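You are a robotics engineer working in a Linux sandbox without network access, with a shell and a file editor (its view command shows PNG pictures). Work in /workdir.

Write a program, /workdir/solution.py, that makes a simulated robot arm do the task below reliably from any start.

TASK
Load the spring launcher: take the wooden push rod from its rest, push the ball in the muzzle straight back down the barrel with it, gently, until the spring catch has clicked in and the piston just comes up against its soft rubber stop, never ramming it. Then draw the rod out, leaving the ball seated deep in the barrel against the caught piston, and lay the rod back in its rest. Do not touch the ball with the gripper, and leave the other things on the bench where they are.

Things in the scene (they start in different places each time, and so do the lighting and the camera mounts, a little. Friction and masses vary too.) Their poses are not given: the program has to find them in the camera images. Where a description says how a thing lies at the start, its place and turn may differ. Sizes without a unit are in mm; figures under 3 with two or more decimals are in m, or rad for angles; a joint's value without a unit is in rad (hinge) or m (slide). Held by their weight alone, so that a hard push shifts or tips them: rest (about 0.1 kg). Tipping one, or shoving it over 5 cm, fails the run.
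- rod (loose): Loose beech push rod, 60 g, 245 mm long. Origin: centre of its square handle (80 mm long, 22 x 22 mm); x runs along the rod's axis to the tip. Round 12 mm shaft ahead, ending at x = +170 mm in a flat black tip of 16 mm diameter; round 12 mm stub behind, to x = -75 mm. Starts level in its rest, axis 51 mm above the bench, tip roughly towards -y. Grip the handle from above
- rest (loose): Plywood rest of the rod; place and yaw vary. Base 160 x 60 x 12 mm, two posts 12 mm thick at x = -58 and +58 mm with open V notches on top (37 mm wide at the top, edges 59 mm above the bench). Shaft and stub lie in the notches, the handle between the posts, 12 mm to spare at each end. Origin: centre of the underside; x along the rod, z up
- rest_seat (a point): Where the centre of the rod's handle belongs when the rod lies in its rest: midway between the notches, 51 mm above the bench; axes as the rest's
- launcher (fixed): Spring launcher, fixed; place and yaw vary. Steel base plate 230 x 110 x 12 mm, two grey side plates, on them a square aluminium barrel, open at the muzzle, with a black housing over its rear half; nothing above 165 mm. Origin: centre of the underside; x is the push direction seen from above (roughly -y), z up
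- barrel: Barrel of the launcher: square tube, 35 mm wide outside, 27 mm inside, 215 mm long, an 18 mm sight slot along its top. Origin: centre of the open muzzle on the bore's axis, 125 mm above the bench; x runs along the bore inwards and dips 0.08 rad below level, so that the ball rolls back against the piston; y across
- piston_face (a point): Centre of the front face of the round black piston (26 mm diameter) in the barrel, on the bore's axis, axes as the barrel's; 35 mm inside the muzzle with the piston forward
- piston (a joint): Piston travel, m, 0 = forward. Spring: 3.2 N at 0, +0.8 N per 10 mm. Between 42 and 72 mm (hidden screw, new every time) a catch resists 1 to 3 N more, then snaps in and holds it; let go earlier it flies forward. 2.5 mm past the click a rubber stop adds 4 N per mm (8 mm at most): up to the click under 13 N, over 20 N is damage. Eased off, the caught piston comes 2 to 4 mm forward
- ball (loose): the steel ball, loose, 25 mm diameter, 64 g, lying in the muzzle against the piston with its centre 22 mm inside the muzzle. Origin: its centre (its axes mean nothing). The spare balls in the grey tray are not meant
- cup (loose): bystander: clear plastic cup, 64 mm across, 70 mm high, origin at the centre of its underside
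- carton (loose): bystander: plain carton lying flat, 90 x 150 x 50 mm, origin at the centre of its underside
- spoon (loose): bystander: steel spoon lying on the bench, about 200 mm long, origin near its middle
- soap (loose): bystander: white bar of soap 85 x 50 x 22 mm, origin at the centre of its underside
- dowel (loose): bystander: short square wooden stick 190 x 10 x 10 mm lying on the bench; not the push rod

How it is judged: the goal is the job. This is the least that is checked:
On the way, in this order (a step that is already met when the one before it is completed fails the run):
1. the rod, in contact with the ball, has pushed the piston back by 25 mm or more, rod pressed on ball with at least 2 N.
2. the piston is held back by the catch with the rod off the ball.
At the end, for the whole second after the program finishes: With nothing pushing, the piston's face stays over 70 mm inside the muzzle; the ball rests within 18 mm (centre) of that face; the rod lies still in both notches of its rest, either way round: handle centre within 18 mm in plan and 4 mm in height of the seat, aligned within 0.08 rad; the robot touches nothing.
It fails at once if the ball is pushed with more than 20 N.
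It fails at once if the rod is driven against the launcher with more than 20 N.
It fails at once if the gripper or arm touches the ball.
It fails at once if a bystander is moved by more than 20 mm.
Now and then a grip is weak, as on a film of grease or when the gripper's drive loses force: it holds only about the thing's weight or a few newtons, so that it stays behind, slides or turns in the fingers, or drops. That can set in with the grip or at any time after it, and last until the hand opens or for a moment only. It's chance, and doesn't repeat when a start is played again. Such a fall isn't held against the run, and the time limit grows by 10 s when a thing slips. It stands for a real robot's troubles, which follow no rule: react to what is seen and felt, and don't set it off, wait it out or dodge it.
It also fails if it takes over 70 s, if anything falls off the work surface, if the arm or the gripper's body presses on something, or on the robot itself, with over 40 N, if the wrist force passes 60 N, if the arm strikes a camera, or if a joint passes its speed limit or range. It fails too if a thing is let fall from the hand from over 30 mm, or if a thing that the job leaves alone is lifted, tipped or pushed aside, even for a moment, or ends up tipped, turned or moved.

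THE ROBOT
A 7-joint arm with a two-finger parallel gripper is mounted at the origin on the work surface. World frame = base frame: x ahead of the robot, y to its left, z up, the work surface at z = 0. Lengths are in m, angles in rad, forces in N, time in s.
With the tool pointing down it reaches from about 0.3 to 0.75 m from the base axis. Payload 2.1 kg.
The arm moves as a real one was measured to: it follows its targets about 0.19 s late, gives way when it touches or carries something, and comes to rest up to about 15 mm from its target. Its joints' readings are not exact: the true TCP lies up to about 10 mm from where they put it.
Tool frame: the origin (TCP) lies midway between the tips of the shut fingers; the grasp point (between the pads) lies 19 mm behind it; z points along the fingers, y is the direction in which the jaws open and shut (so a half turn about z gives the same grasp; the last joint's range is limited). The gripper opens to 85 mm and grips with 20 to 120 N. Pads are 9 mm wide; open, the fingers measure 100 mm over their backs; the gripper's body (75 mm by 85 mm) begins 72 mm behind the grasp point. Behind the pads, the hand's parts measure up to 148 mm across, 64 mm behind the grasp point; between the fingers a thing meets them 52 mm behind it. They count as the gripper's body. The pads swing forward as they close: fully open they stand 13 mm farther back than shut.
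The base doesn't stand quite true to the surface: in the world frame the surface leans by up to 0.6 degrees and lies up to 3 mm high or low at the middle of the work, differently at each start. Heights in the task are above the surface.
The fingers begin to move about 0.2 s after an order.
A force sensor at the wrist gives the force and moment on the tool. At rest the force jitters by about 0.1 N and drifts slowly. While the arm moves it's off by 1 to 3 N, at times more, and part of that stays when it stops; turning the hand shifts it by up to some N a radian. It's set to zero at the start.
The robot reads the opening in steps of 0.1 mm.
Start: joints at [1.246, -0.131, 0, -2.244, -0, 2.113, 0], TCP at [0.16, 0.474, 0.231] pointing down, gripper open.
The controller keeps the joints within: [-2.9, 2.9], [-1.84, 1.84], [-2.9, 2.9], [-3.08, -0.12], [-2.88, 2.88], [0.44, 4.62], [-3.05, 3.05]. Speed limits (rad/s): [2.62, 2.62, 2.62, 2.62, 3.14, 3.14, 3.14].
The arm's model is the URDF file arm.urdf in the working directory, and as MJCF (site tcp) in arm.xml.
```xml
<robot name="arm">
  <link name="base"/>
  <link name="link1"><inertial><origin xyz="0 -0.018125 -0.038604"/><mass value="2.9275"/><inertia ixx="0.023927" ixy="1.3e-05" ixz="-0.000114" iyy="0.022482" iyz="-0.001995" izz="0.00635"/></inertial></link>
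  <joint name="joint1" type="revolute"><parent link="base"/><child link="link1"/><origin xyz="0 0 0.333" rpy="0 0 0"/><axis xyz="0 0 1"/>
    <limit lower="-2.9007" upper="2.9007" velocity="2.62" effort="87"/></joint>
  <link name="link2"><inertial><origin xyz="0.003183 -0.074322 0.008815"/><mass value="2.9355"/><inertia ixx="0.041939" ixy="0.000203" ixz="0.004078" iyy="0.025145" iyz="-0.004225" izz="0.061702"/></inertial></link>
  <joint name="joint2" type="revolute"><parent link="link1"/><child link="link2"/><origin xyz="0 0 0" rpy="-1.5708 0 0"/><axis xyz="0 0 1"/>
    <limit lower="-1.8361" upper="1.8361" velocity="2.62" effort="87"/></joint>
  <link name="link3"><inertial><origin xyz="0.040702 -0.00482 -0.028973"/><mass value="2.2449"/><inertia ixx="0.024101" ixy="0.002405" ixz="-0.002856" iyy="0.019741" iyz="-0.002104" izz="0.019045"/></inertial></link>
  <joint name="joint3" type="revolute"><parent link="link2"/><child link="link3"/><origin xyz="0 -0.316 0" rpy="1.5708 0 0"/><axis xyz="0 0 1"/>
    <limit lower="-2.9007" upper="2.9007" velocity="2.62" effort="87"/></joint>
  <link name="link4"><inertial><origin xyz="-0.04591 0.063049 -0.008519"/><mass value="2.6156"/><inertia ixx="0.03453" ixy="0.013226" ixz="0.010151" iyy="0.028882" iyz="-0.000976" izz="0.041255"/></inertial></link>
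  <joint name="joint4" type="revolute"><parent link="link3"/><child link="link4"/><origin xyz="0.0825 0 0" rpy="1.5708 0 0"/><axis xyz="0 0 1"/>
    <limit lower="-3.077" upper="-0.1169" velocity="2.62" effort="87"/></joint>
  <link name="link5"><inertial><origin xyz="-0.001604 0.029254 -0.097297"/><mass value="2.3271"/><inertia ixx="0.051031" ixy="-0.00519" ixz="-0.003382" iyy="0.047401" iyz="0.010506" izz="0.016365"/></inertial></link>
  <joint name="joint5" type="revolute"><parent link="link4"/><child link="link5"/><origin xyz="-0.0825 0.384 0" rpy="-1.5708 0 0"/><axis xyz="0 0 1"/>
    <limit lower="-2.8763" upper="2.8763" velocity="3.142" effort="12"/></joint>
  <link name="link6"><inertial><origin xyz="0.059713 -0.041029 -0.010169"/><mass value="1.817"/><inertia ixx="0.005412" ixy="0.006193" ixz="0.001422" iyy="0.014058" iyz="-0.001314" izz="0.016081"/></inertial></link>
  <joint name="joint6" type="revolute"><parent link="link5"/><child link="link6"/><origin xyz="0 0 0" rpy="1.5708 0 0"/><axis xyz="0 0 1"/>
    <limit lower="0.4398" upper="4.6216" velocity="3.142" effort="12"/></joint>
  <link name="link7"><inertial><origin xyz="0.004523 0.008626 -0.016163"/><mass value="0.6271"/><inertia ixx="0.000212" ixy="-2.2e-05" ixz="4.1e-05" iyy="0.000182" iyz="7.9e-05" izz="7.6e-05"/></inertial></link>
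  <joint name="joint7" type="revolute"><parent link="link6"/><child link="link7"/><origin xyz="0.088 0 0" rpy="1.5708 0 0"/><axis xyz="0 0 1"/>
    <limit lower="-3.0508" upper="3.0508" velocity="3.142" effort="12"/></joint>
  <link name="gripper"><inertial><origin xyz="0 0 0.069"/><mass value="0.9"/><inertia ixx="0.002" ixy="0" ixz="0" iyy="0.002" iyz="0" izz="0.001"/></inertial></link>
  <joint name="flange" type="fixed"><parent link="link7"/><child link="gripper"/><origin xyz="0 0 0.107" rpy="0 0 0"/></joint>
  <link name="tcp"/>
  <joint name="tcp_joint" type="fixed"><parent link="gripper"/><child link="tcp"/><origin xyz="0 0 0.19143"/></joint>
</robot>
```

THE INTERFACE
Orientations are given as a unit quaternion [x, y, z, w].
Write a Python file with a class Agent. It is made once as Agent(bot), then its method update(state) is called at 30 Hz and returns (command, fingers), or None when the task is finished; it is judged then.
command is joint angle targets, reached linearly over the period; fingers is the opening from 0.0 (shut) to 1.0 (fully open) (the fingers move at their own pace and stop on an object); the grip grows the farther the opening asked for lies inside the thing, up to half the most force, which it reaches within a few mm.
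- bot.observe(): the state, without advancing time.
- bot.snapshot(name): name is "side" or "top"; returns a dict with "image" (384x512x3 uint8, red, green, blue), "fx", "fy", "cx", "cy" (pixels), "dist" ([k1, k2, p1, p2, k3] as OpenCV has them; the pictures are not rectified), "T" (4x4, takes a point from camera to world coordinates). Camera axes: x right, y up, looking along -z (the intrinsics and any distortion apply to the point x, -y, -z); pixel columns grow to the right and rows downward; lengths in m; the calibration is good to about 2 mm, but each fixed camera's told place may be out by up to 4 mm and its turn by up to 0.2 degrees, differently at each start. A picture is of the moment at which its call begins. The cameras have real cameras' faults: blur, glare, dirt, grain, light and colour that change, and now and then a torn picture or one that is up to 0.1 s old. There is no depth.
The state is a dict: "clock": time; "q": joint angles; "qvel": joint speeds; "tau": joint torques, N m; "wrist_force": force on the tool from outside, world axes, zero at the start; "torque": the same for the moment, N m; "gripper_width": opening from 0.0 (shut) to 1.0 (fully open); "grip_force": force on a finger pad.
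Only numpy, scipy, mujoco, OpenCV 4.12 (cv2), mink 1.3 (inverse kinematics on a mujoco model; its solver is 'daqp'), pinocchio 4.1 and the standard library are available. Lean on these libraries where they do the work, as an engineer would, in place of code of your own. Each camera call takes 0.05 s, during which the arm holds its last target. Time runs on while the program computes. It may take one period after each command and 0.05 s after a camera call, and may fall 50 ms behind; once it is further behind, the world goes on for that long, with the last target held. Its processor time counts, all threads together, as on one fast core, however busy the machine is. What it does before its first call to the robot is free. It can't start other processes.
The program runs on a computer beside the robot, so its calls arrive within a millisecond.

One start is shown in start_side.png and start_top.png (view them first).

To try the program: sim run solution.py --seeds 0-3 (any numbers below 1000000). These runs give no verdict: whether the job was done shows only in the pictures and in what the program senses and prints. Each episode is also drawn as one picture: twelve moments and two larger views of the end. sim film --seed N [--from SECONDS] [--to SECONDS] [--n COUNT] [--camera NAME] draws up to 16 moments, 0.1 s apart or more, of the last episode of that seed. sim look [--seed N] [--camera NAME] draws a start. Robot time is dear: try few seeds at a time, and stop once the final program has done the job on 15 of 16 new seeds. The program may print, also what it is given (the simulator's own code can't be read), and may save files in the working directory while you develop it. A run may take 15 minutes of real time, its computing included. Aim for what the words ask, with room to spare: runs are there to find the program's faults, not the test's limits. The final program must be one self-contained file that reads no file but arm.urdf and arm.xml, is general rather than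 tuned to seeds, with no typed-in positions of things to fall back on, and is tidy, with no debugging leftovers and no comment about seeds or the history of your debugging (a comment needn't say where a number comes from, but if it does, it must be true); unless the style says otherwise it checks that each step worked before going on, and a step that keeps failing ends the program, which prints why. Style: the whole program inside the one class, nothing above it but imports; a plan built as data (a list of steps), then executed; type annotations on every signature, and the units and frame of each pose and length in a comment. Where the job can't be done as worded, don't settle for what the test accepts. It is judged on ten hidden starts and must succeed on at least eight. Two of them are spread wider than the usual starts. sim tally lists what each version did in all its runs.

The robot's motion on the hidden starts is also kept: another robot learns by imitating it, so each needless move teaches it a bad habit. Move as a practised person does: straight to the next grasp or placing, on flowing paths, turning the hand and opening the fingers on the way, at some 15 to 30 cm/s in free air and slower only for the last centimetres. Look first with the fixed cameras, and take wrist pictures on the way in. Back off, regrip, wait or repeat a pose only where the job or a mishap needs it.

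View /workdir/start_side.png

View /workdir/start_top.png

```bash
cd /workdir; ls -la; cat arm.xml; sim --help; nproc; python3 --version; which python
```

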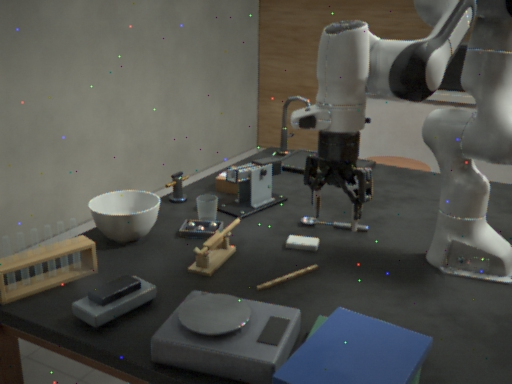

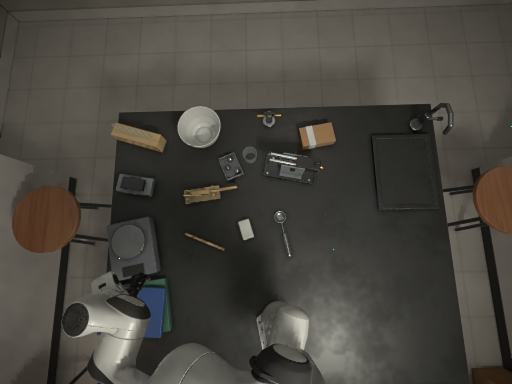

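```text
total 432
drwxr-xr-x  3 agent agent   4096 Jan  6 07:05 .
drwxr-xr-x 23 root  root    4096 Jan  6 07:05 ..
-rw-r--r--  1 agent agent   3549 Jan  1  1970 arm.urdf
-rw-r--r--  1 agent agent   2520 Jan  1  1970 arm.xml
drwxr-xr-x  2 agent agent   4096 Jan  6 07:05 pics
-rw-r--r--  1 agent agent 231324 Jan  1  1970 start_side.png
-rw-r--r--  1 agent agent 188412 Jan  1  1970 start_top.png
<mujoco model="arm">
  <compiler angle="radian" eulerseq="XYZ"/>
  <worldbody>
    <body name="link1" pos="0 0 0.333" euler="0 0 0">
      <joint name="joint1" axis="0 0 1" range="-2.9007 2.9007" armature="0.186"/>
      <inertial pos="0 -0.018125 -0.038604" mass="2.9275" fullinertia="0.023927 0.022482 0.00635 1.3e-05 -0.000114 -0.001995"/>
      <body name="link2" pos="0 0 0" euler="-1.5708 0 0">
        <joint name="joint2" axis="0 0 1" range="-1.8361 1.8361" armature="0.12"/>
        <inertial pos="0.003183 -0.074322 0.008815" mass="2.9355" fullinertia="0.041939 0.025145 0.061702 0.000203 0.004078 -0.004225"/>
        <body name="link3" pos="0 -0.316 0" euler="1.5708 0 0">
          <joint name="joint3" axis="0 0 1" range="-2.9007 2.9007" armature="0.113"/>
          <inertial pos="0.040702 -0.00482 -0.028973" mass="2.2449" fullinertia="0.024101 0.019741 0.019045 0.002405 -0.002856 -0.002104"/>
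          <body name="link4" pos="0.0825 0 0" euler="1.5708 0 0">
            <joint name="joint4" axis="0 0 1" range="-3.077 -0.1169" armature="0.0824"/>
            <inertial pos="-0.04591 0.063049 -0.008519" mass="2.6156" fullinertia="0.03453 0.028882 0.041255 0.013226 0.010151 -0.000976"/>
            <body name="link5" pos="-0.0825 0.384 0" euler="-1.5708 0 0">
              <joint name="joint5" axis="0 0 1" range="-2.8763 2.8763" armature="0.0737"/>
              <inertial pos="-0.001604 0.029254 -0.097297" mass="2.3271" fullinertia="0.051031 0.047401 0.016365 -0.00519 -0.003382 0.010506"/>
              <body name="link6" pos="0 0 0" euler="1.5708 0 0">
                <joint name="joint6" axis="0 0 1" range="0.4398 4.6216" armature="0.0347"/>
                <inertial pos="0.059713 -0.041029 -0.010169" mass="1.817" fullinertia="0.005412 0.014058 0.016081 0.006193 0.001422 -0.001314"/>
                <body name="link7" pos="0.088 0 0" euler="1.5708 0 0">
                  <joint name="joint7" axis="0 0 1" range="-3.0508 3.0508" armature="0.0344"/>
                  <inertial pos="0.004523 0.008626 -0.016163" mass="0.6271" fullinertia="0.000212 0.000182 7.6e-05 -2.2e-05 4.1e-05 7.9e-05"/>
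                  <body name="gripper" pos="0 0 0.107" euler="0 0 0">
                    <inertial pos="0 0 0.069" mass="0.9" diaginertia="0.002 0.002 0.001"/>
                    <site name="tcp" pos="0 0 0.19143"/>
                  </body>
                </body>
              </body>
            </body>
          </body>
        </body>
      </body>
    </body>
  </worldbody>
</mujoco>usage: sim [-h] {run,look,film,tally} ...

positional arguments:
  {run,look,film,tally}

options:
  -h, --help            show this help message and exit
4
Python 3.13.15
/bin/python
```

```bash
cd /workdir; for c in run look film tally; do sim $c --help; done; ls pics; python -c "import PIL, matplotlib" ; pip list 2>/dev/null
```

```bash
cd /workdir; mkdir -p dev; python -c "
import cv2
a=cv2.imread('start_top.png');b=cv2.imread('start_side.png');print(a.shape)
cv2.imwrite('dev/a.png',cv2.resize(a[120:260,170:350],None,fx=6,fy=6,interpolation=cv2.INTER_CUBIC))
cv2.imwrite('dev/b.png',cv2.resize(b[145:295,160:340],None,fx=6,fy=6,interpolation=cv2.INTER_CUBIC))"
```

View /workdir/dev/a.png

View /workdir/dev/b.png

```text
usage: sim run [-h] [--seeds SEEDS] [--film] program

positional arguments:
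  program

options:
  -h, --help     show this help message and exit
  --seeds SEEDS
  --film
usage: sim look [-h] [--seed SEED] [--camera CAMERA]

options:
  -h, --help       show this help message and exit
  --seed SEED
  --camera CAMERA
usage: sim film [-h] [--seed SEED] [--from START] [--to STOP] [--n N]
                [--camera CAMERA]

options:
  -h, --help       show this help message and exit
  --seed SEED
  --from START
  --to STOP
  --n N
  --camera CAMERA
usage: sim tally [-h] [program]

positional arguments:
  program

options:
  -h, --help  show this help message and exit
Traceback (most recent call last):
  File "<string>", line 1, in <module>
    import PIL, matplotlib
ModuleNotFoundError: No module named 'matplotlib'
```

```text
(384, 512, 3)
```

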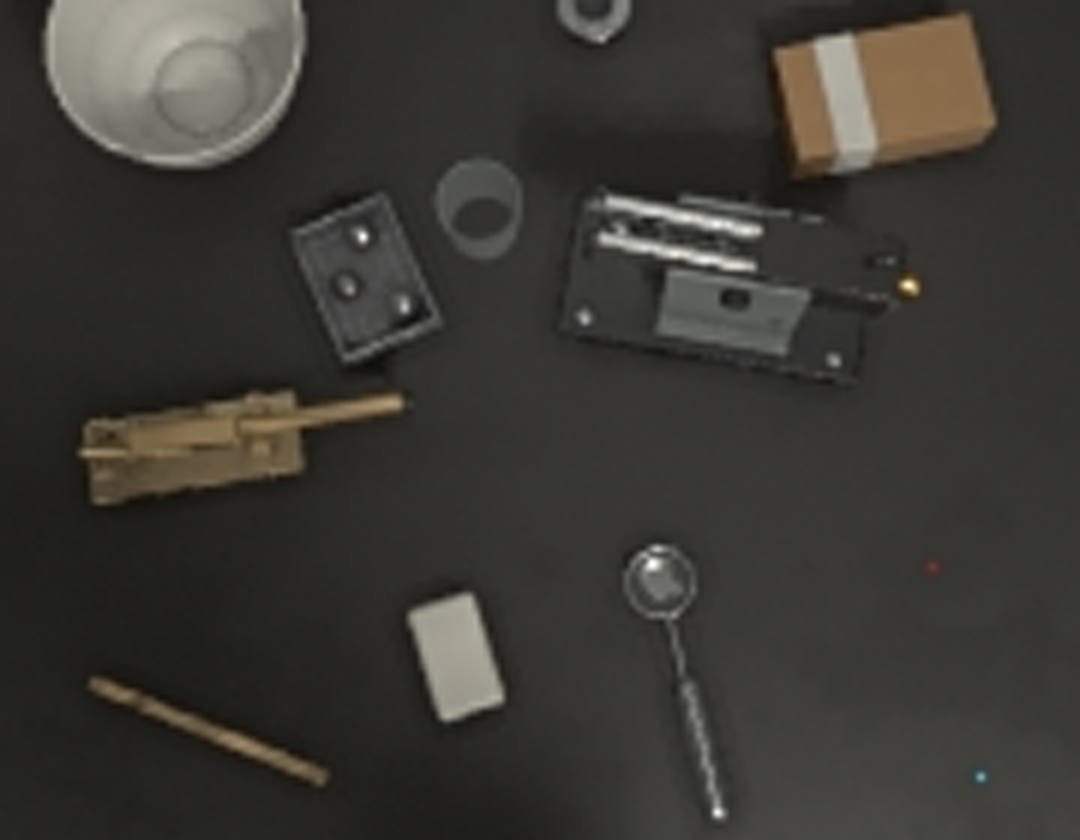

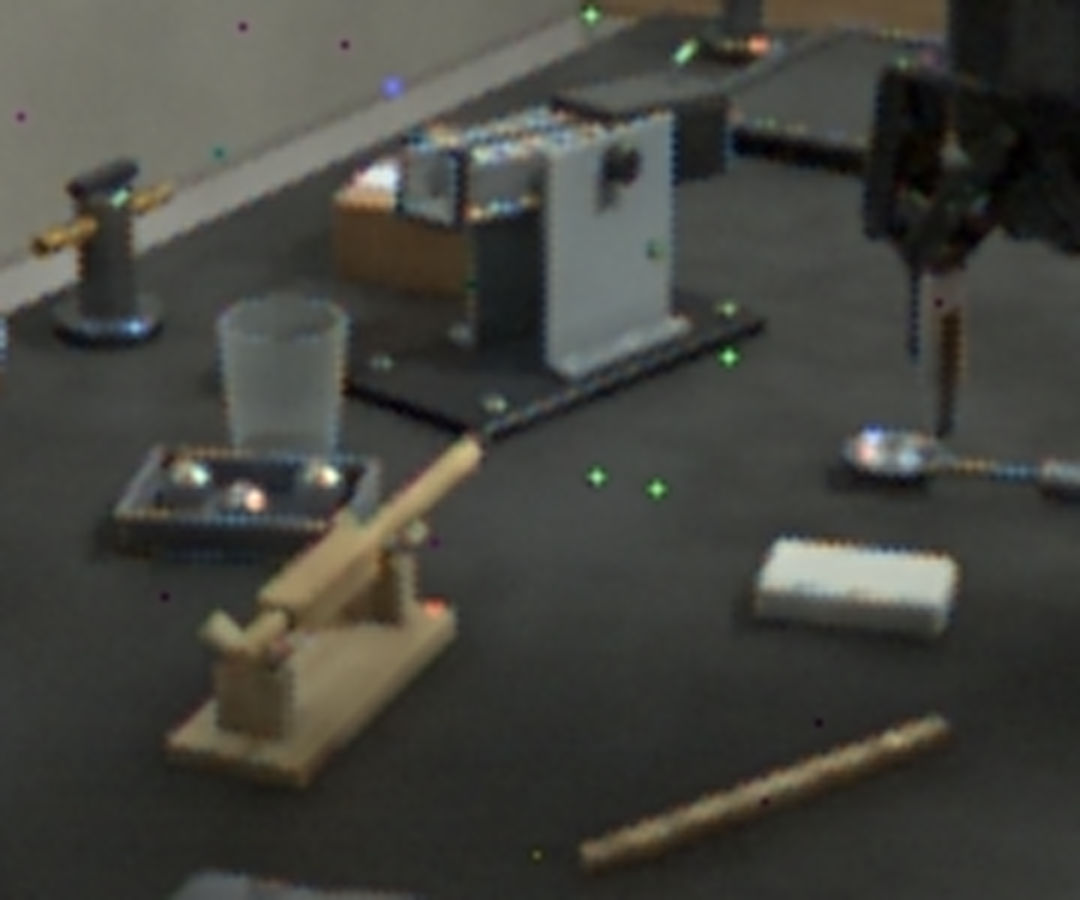

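```bash
cd /workdir; mkdir -p dev/data; cat > dev/cap.py <<'E'
import numpy as np, pickle, time, os
class Agent:
    def __init__(s,bot):
        s.bot=bot; s.n=0; s.fr={'top':[],'side':[]}
    def update(s,st):
        if s.n==0:
            s.q=st['q']; s.st=st
        s.n+=1
        if s.n<=6:
            for c in s.fr: s.fr[c].append(s.bot.snapshot(c))
            return s.q,1.0
        k=len(os.listdir('/workdir/dev/data'))
        pickle.dump((s.fr,s.st),open('/workdir/dev/data/%03d.pkl'%k,'wb'))
        if k==0:
            print(st)
            for c in s.fr: print({k:v for k,v in s.fr[c][0].items() if k!='image'})
        return None
E
time sim run dev/cap.py --seeds 0-0; ls dev/data pics
```

```text
seed 0: ran (2.1 s)
  peaks (forces smoothed over 0.04 s; joint_speed as a share of its limit): {'wrist_N': 0.05, 'joint_speed': 0.0}
  printed:
    {'clock': 0.8, 'q': array([ 1.24598294e+00, -1.31204814e-01, -8.60907701e-06, -2.24430888e+00,
            2.72577095e-05,  2.11250437e+00,  1.30511704e-06]), 'qvel': array([-5.20883881e-04,  8.82362795e-04,  8.63309591e-05, -8.96144171e-04,
            6.17059089e-04,  3.23978317e-04, -5.76475469e-05]), 'tau': array([ -0.04901674, -26.52951328,  -0.19528008,  23.07764433,
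             0.68093624,   2.37884901,   0.03439815]), 'wrist_force': array([-0.09746684, -0.01938511,  0.15058427]), 'torque': array([-0.00672291, -0.00116624, -0.00344691]), 'grip_force': 0.0, 'gripper_width': 0.999718969555035}
    {'fx': 277.584, 'fy': 277.584, 'cx': 257.54266666666666, 'cy': 188.236, 'dist': array([0., 0., 0., 0., 0.]), 'T': array([[-0.00587112,  0.98224382, -0.18751697,  0.33441041],
           [-0.99997604, -0.00645453, -0.00250084,  0.04929031],
           [-0.00366677,  0.18749779,  0.98225818,  1.2219143 ],
           [ 0.        ,  0.        ,  0.        ,  1.        ]])}
    {'fx': 565.84, 'fy': 565.84, 'cx': 263.1, 'cy': 198.62, 'dist': array([0.0956, 0.    , 0.    , 0.    , 0.    ]), 'T': array([[-0.87021316,  0.18010546, -0.45857505, -0.2110439 ],
           [-0.49248261, -0.29195923,  0.81989066,  1.41499412],
           [ 0.01378157,  0.93931988,  0.34276557,  0.66574863],
           [ 0.        ,  0.        ,  0.        ,  1.        ]])}
seed 0 drawn, picture: /workdir/pics/film_1_0.png
1 run
dev/data:
000.pkl

pics:
film_1_0.png

real	0m11.194s
user	0m0.039s
sys	0m0.004s
```

```bash
cd /workdir; for i in $(seq 1 15); do sim run dev/cap.py --seeds $i-$i >/dev/null; done; ls dev/data
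cat > dev/common.py <<'E'
import numpy as np, cv2, pickle
def load(i): return pickle.load(open('/workdir/dev/data/%03d.pkl'%i,'rb'))[0]
def sheet(ims,nc,fn):
    h=max(i.shape[0] for i in ims);w=max(i.shape[1] for i in ims)
    nr=-(-len(ims)//nc); S=np.zeros((nr*h,nc*w,3),np.uint8)
    for k,i in enumerate(ims):
        if i.ndim==2:i=np.dstack([i]*3)
        S[k//nc*h:k//nc*h+i.shape[0],k%nc*w:k%nc*w+i.shape[1]]=np.clip(i,0,255)
    cv2.imwrite('/workdir/dev/'+fn,S[...,::-1])
def proj(c,P):
    P=np.atleast_2d(P);T=c['T'];p=(P-T[:3,3])@T[:3,:3]
    x=p[:,0]/-p[:,2];y=p[:,1]/p[:,2];k=c['dist'];r=x*x+y*y;f=1+k[0]*r+k[1]*r*r
    return np.c_[c['cx']+c['fx']*x*f,c['cy']+c['fy']*y*f]
E
cd dev; python -c "
from common import *
for c in ['top','side']:
  sheet([load(i)[c][0]['image'] for i in range(16)],4,c+'.png')
for i in range(16):
  f=load(i)
  for c in f: print(i,c,f[c][0]['T'][:3,3].round(3),f[c][0]['T'][:3,2].round(3),f[c][0]['fx'],f[c][0]['cx'],f[c][0]['dist'][:2])
"
```

View /workdir/dev/top.png

View /workdir/dev/side.png

View /workdir/pics/film_1_0.png

```text
000.pkl
001.pkl
002.pkl
003.pkl
004.pkl
005.pkl
006.pkl
007.pkl
008.pkl
009.pkl
010.pkl
011.pkl
012.pkl
013.pkl
014.pkl
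015.pkl
0 top [0.334 0.049 1.222] [-0.188 -0.003  0.982] 277.584 257.54266666666666 [0. 0.]
0 side [-0.211  1.415  0.666] [-0.459  0.82   0.343] 565.84 263.1 [0.0956 0.    ]
1 top [0.329 0.067 1.244] [-0.188  0.001  0.982] 277.584 257.54266666666666 [0. 0.]
1 side [-0.206  1.434  0.675] [-0.453  0.821  0.347] 565.84 263.1 [0.0956 0.    ]
2 top [0.327 0.075 1.244] [-0.192  0.018  0.981] 277.584 257.54266666666666 [0. 0.]
2 side [-0.217  1.431  0.699] [-0.46   0.814  0.355] 565.84 263.1 [0.0956 0.    ]
3 top [0.33  0.063 1.242] [-0.171 -0.014  0.985] 277.584 257.54266666666666 [0. 0.]
3 side [-0.238  1.439  0.649] [-0.46   0.829  0.319] 565.84 263.1 [0.0956 0.    ]
4 top [0.327 0.055 1.25 ] [-0.191 -0.014  0.981] 277.584 257.54266666666666 [0. 0.]
4 side [-0.192  1.408  0.689] [-0.438  0.826  0.354] 565.84 263.1 [0.0956 0.    ]
5 top [0.328 0.068 1.233] [-0.183  0.01   0.983] 277.584 257.54266666666666 [0. 0.]
5 side [-0.227  1.424  0.685] [-0.461  0.82   0.339] 565.84 263.1 [0.0956 0.    ]
6 top [0.365 0.05  1.238] [-0.164 -0.001  0.986] 277.584 257.54266666666666 [0. 0.]
6 side [-0.205  1.416  0.677] [-0.448  0.83   0.333] 565.84 263.1 [0.0956 0.    ]
7 top [0.311 0.048 1.226] [-0.203 -0.025  0.979] 277.584 257.54266666666666 [0. 0.]
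7 side [-0.232  1.408  0.683] [-0.464  0.809  0.36 ] 565.84 263.1 [0.0956 0.    ]
8 top [0.354 0.077 1.237] [-0.168  0.026  0.986] 277.584 257.54266666666666 [0. 0.]
8 side [-0.194  1.422  0.694] [-0.449  0.823  0.348] 565.84 263.1 [0.0956 0.    ]
9 top [0.336 0.069 1.246] [-0.189  0.008  0.982] 277.584 257.54266666666666 [0. 0.]
9 side [-0.193  1.437  0.678] [-0.453  0.82   0.349] 565.84 263.1 [0.0956 0.    ]
10 top [0.363 0.053 1.255] [-0.142  0.004  0.99 ] 277.584 257.54266666666666 [0. 0.]
10 side [-0.189  1.433  0.705] [-0.444  0.822  0.356] 565.84 263.1 [0.0956 0.    ]
11 top [0.321 0.063 1.248] [-0.191 -0.01   0.982] 277.584 257.54266666666666 [0. 0.]
11 side [-0.208  1.419  0.686] [-0.448  0.818  0.36 ] 565.84 263.1 [0.0956 0.    ]
12 top [0.331 0.079 1.235] [-0.186  0.02   0.982] 277.584 257.54266666666666 [0. 0.]
12 side [-0.232  1.44   0.676] [-0.475  0.809  0.346] 565.84 263.1 [0.0956 0.    ]
13 top [0.36  0.06  1.248] [-0.158 -0.004  0.988] 277.584 257.54266666666666 [0. 0.]
13 side [-0.221  1.423  0.692] [-0.462  0.817  0.346] 565.84 263.1 [0.0956 0.    ]
14 top [0.344 0.069 1.237] [-0.159  0.011  0.987] 277.584 257.54266666666666 [0. 0.]
14 side [-0.223  1.418  0.665] [-0.465  0.822  0.328] 565.84 263.1 [0.0956 0.    ]
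15 top [0.322 0.061 1.243] [-0.181 -0.014  0.983] 277.584 257.54266666666666 [0. 0.]
15 side [-0.217  1.424  0.692] [-0.464  0.813  0.352] 565.84 263.1 [0.0956 0.    ]
```

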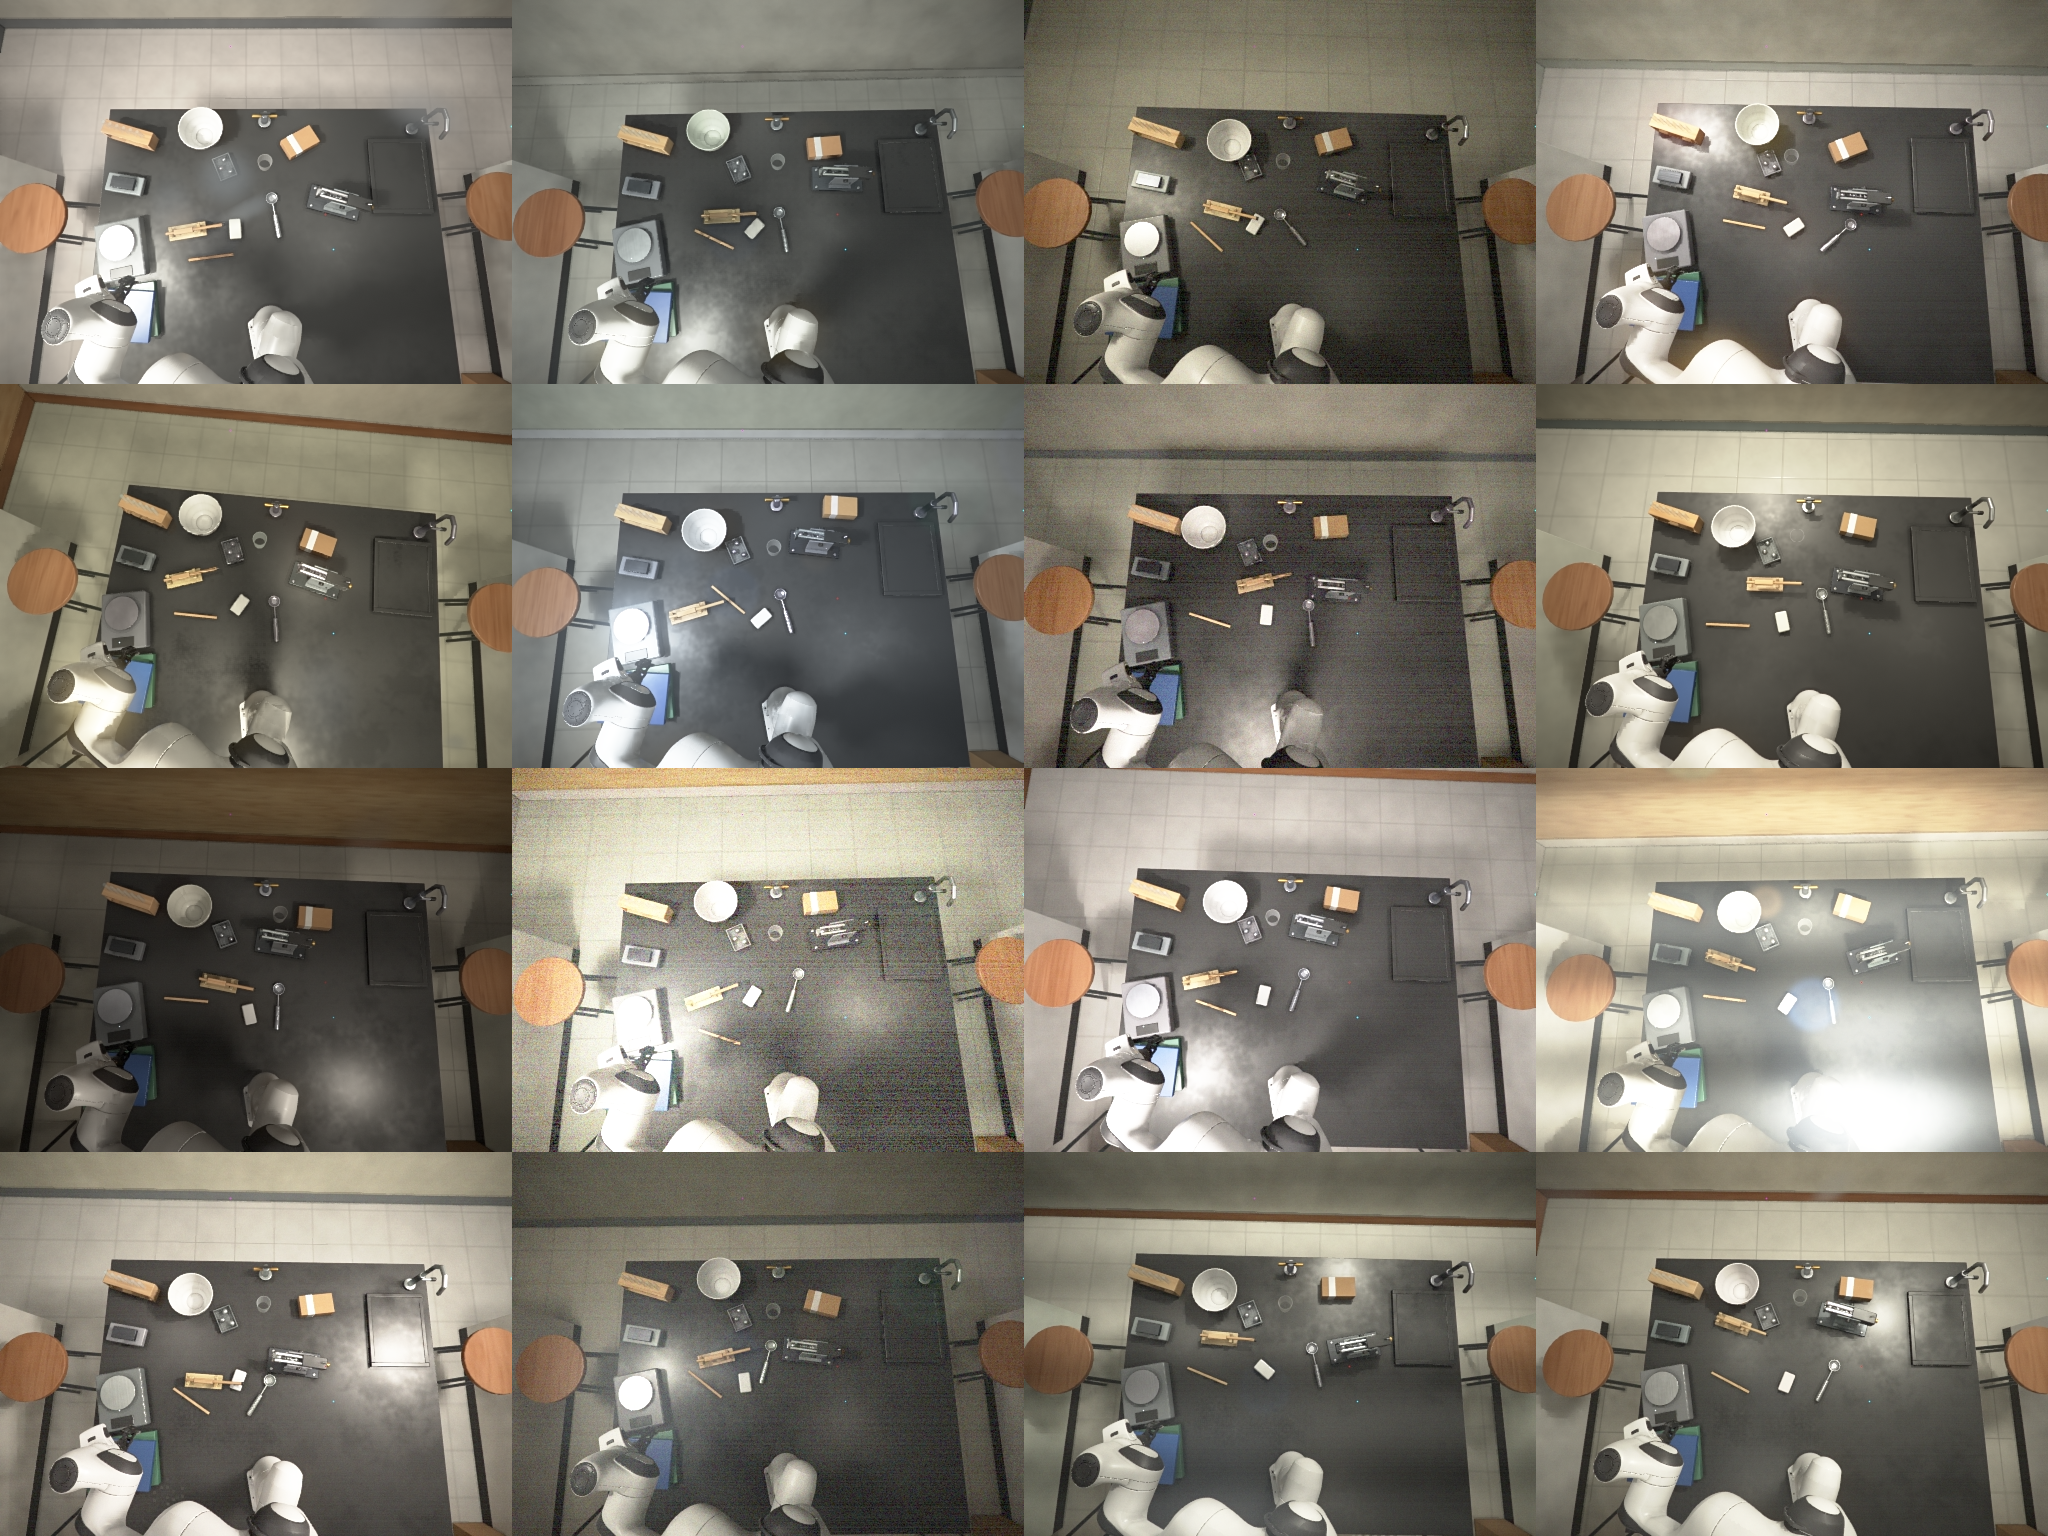

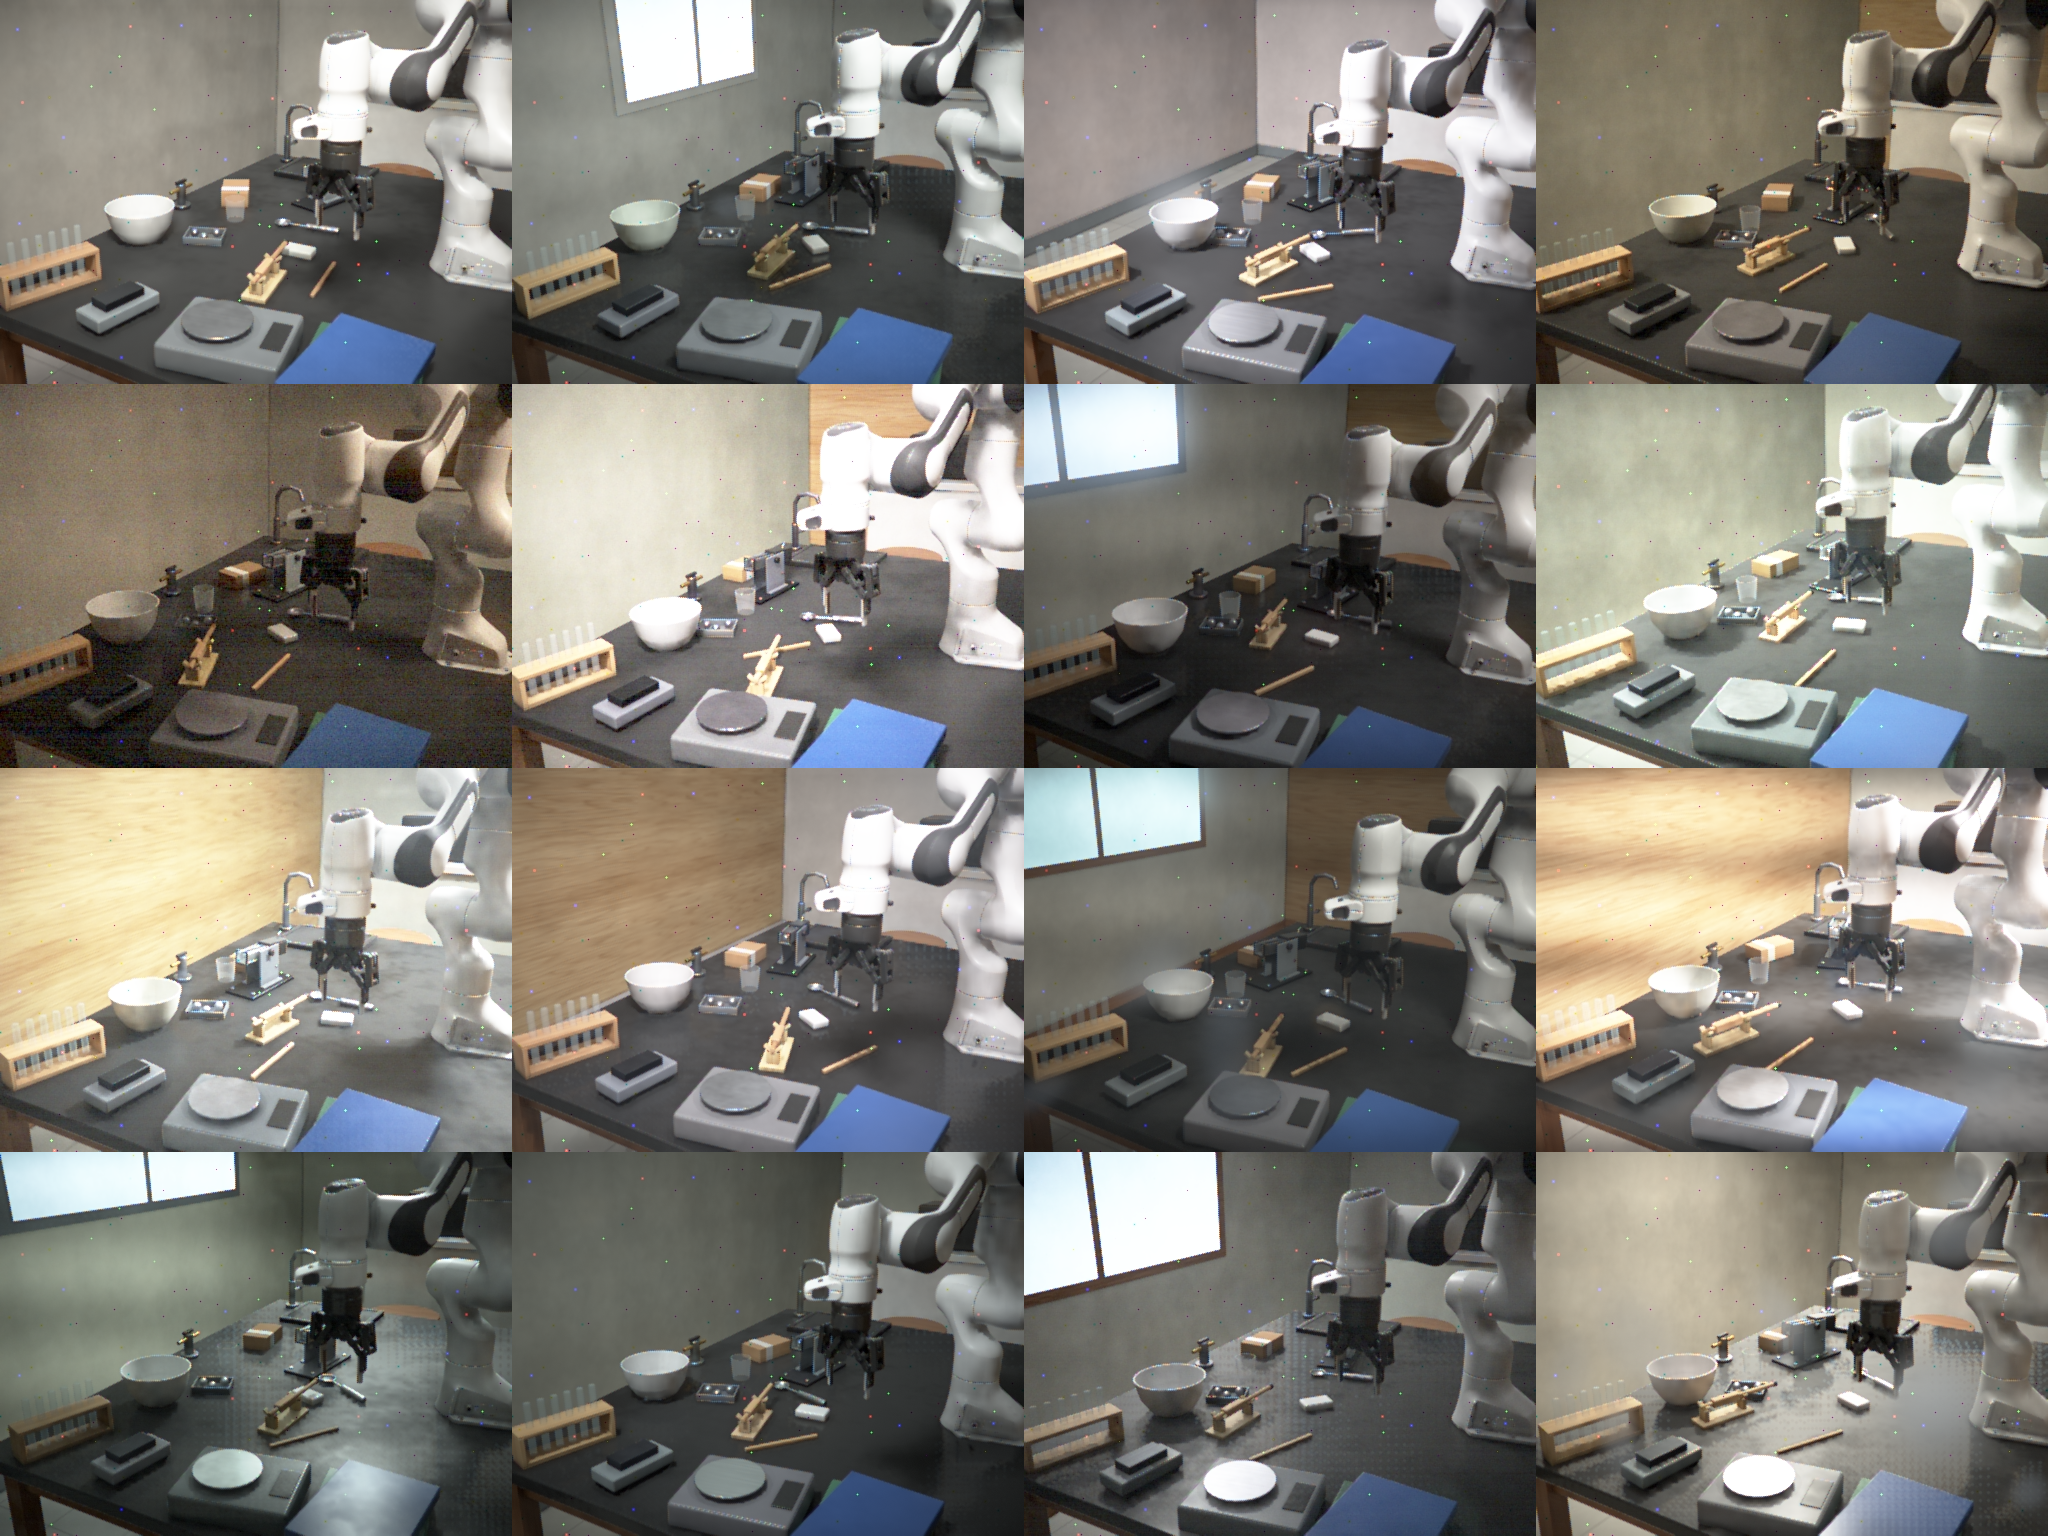

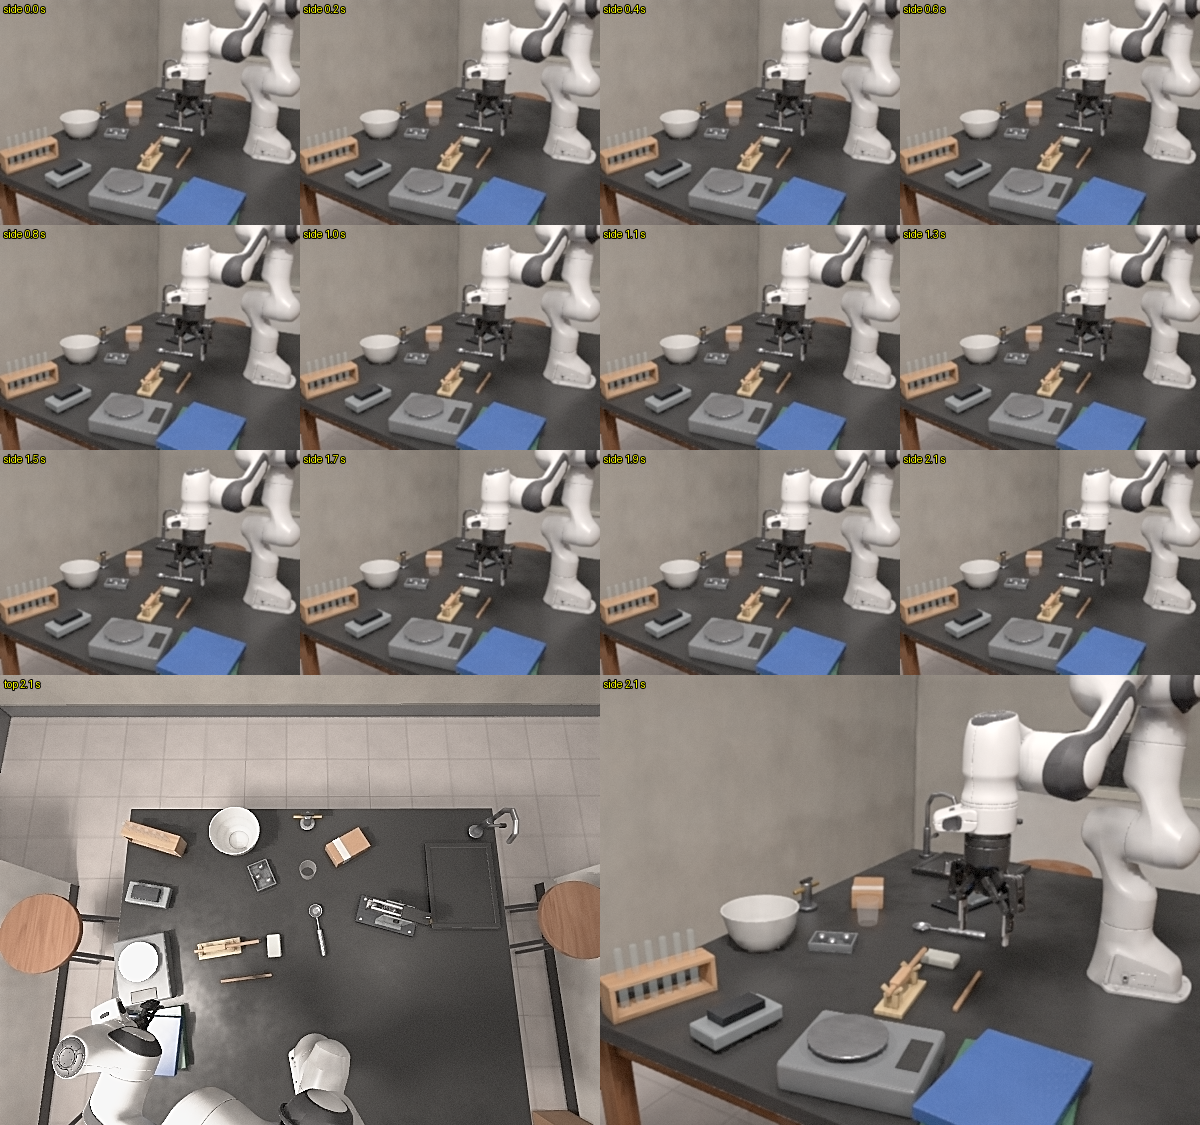

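```bash
cd /workdir/dev; cat > v1.py <<'E'
from common import *
L=[(338,201),(840-512,178),(1347-1024,186),(1860-1536,198),(320,580-384),(818-512,541-384),(1338-1024,588-384),(1862-1536,583-384),(283,942-768),(838-512,934-768),(1318-1024,927-768),(1876-1536,955-768),(297,1362-1152),(812-512,1351-1152),(1357-1024,1346-1152),(1846-1536,1316-1152)]
ims=[]
for i in range(16):
    f=load(i); a=np.mean([x['image'] for x in f['top']],0)
    u,v=L[i]; c=a[v-28:v+28,u-42:u+42]; c=(c/np.percentile(c,99.5)).clip(0,1)**.8*255
    ims.append(cv2.resize(c,None,fx=6,fy=6,interpolation=cv2.INTER_CUBIC))
sheet(ims,4,'a.png')
E
python v1.py
```

View /workdir/dev/a.png

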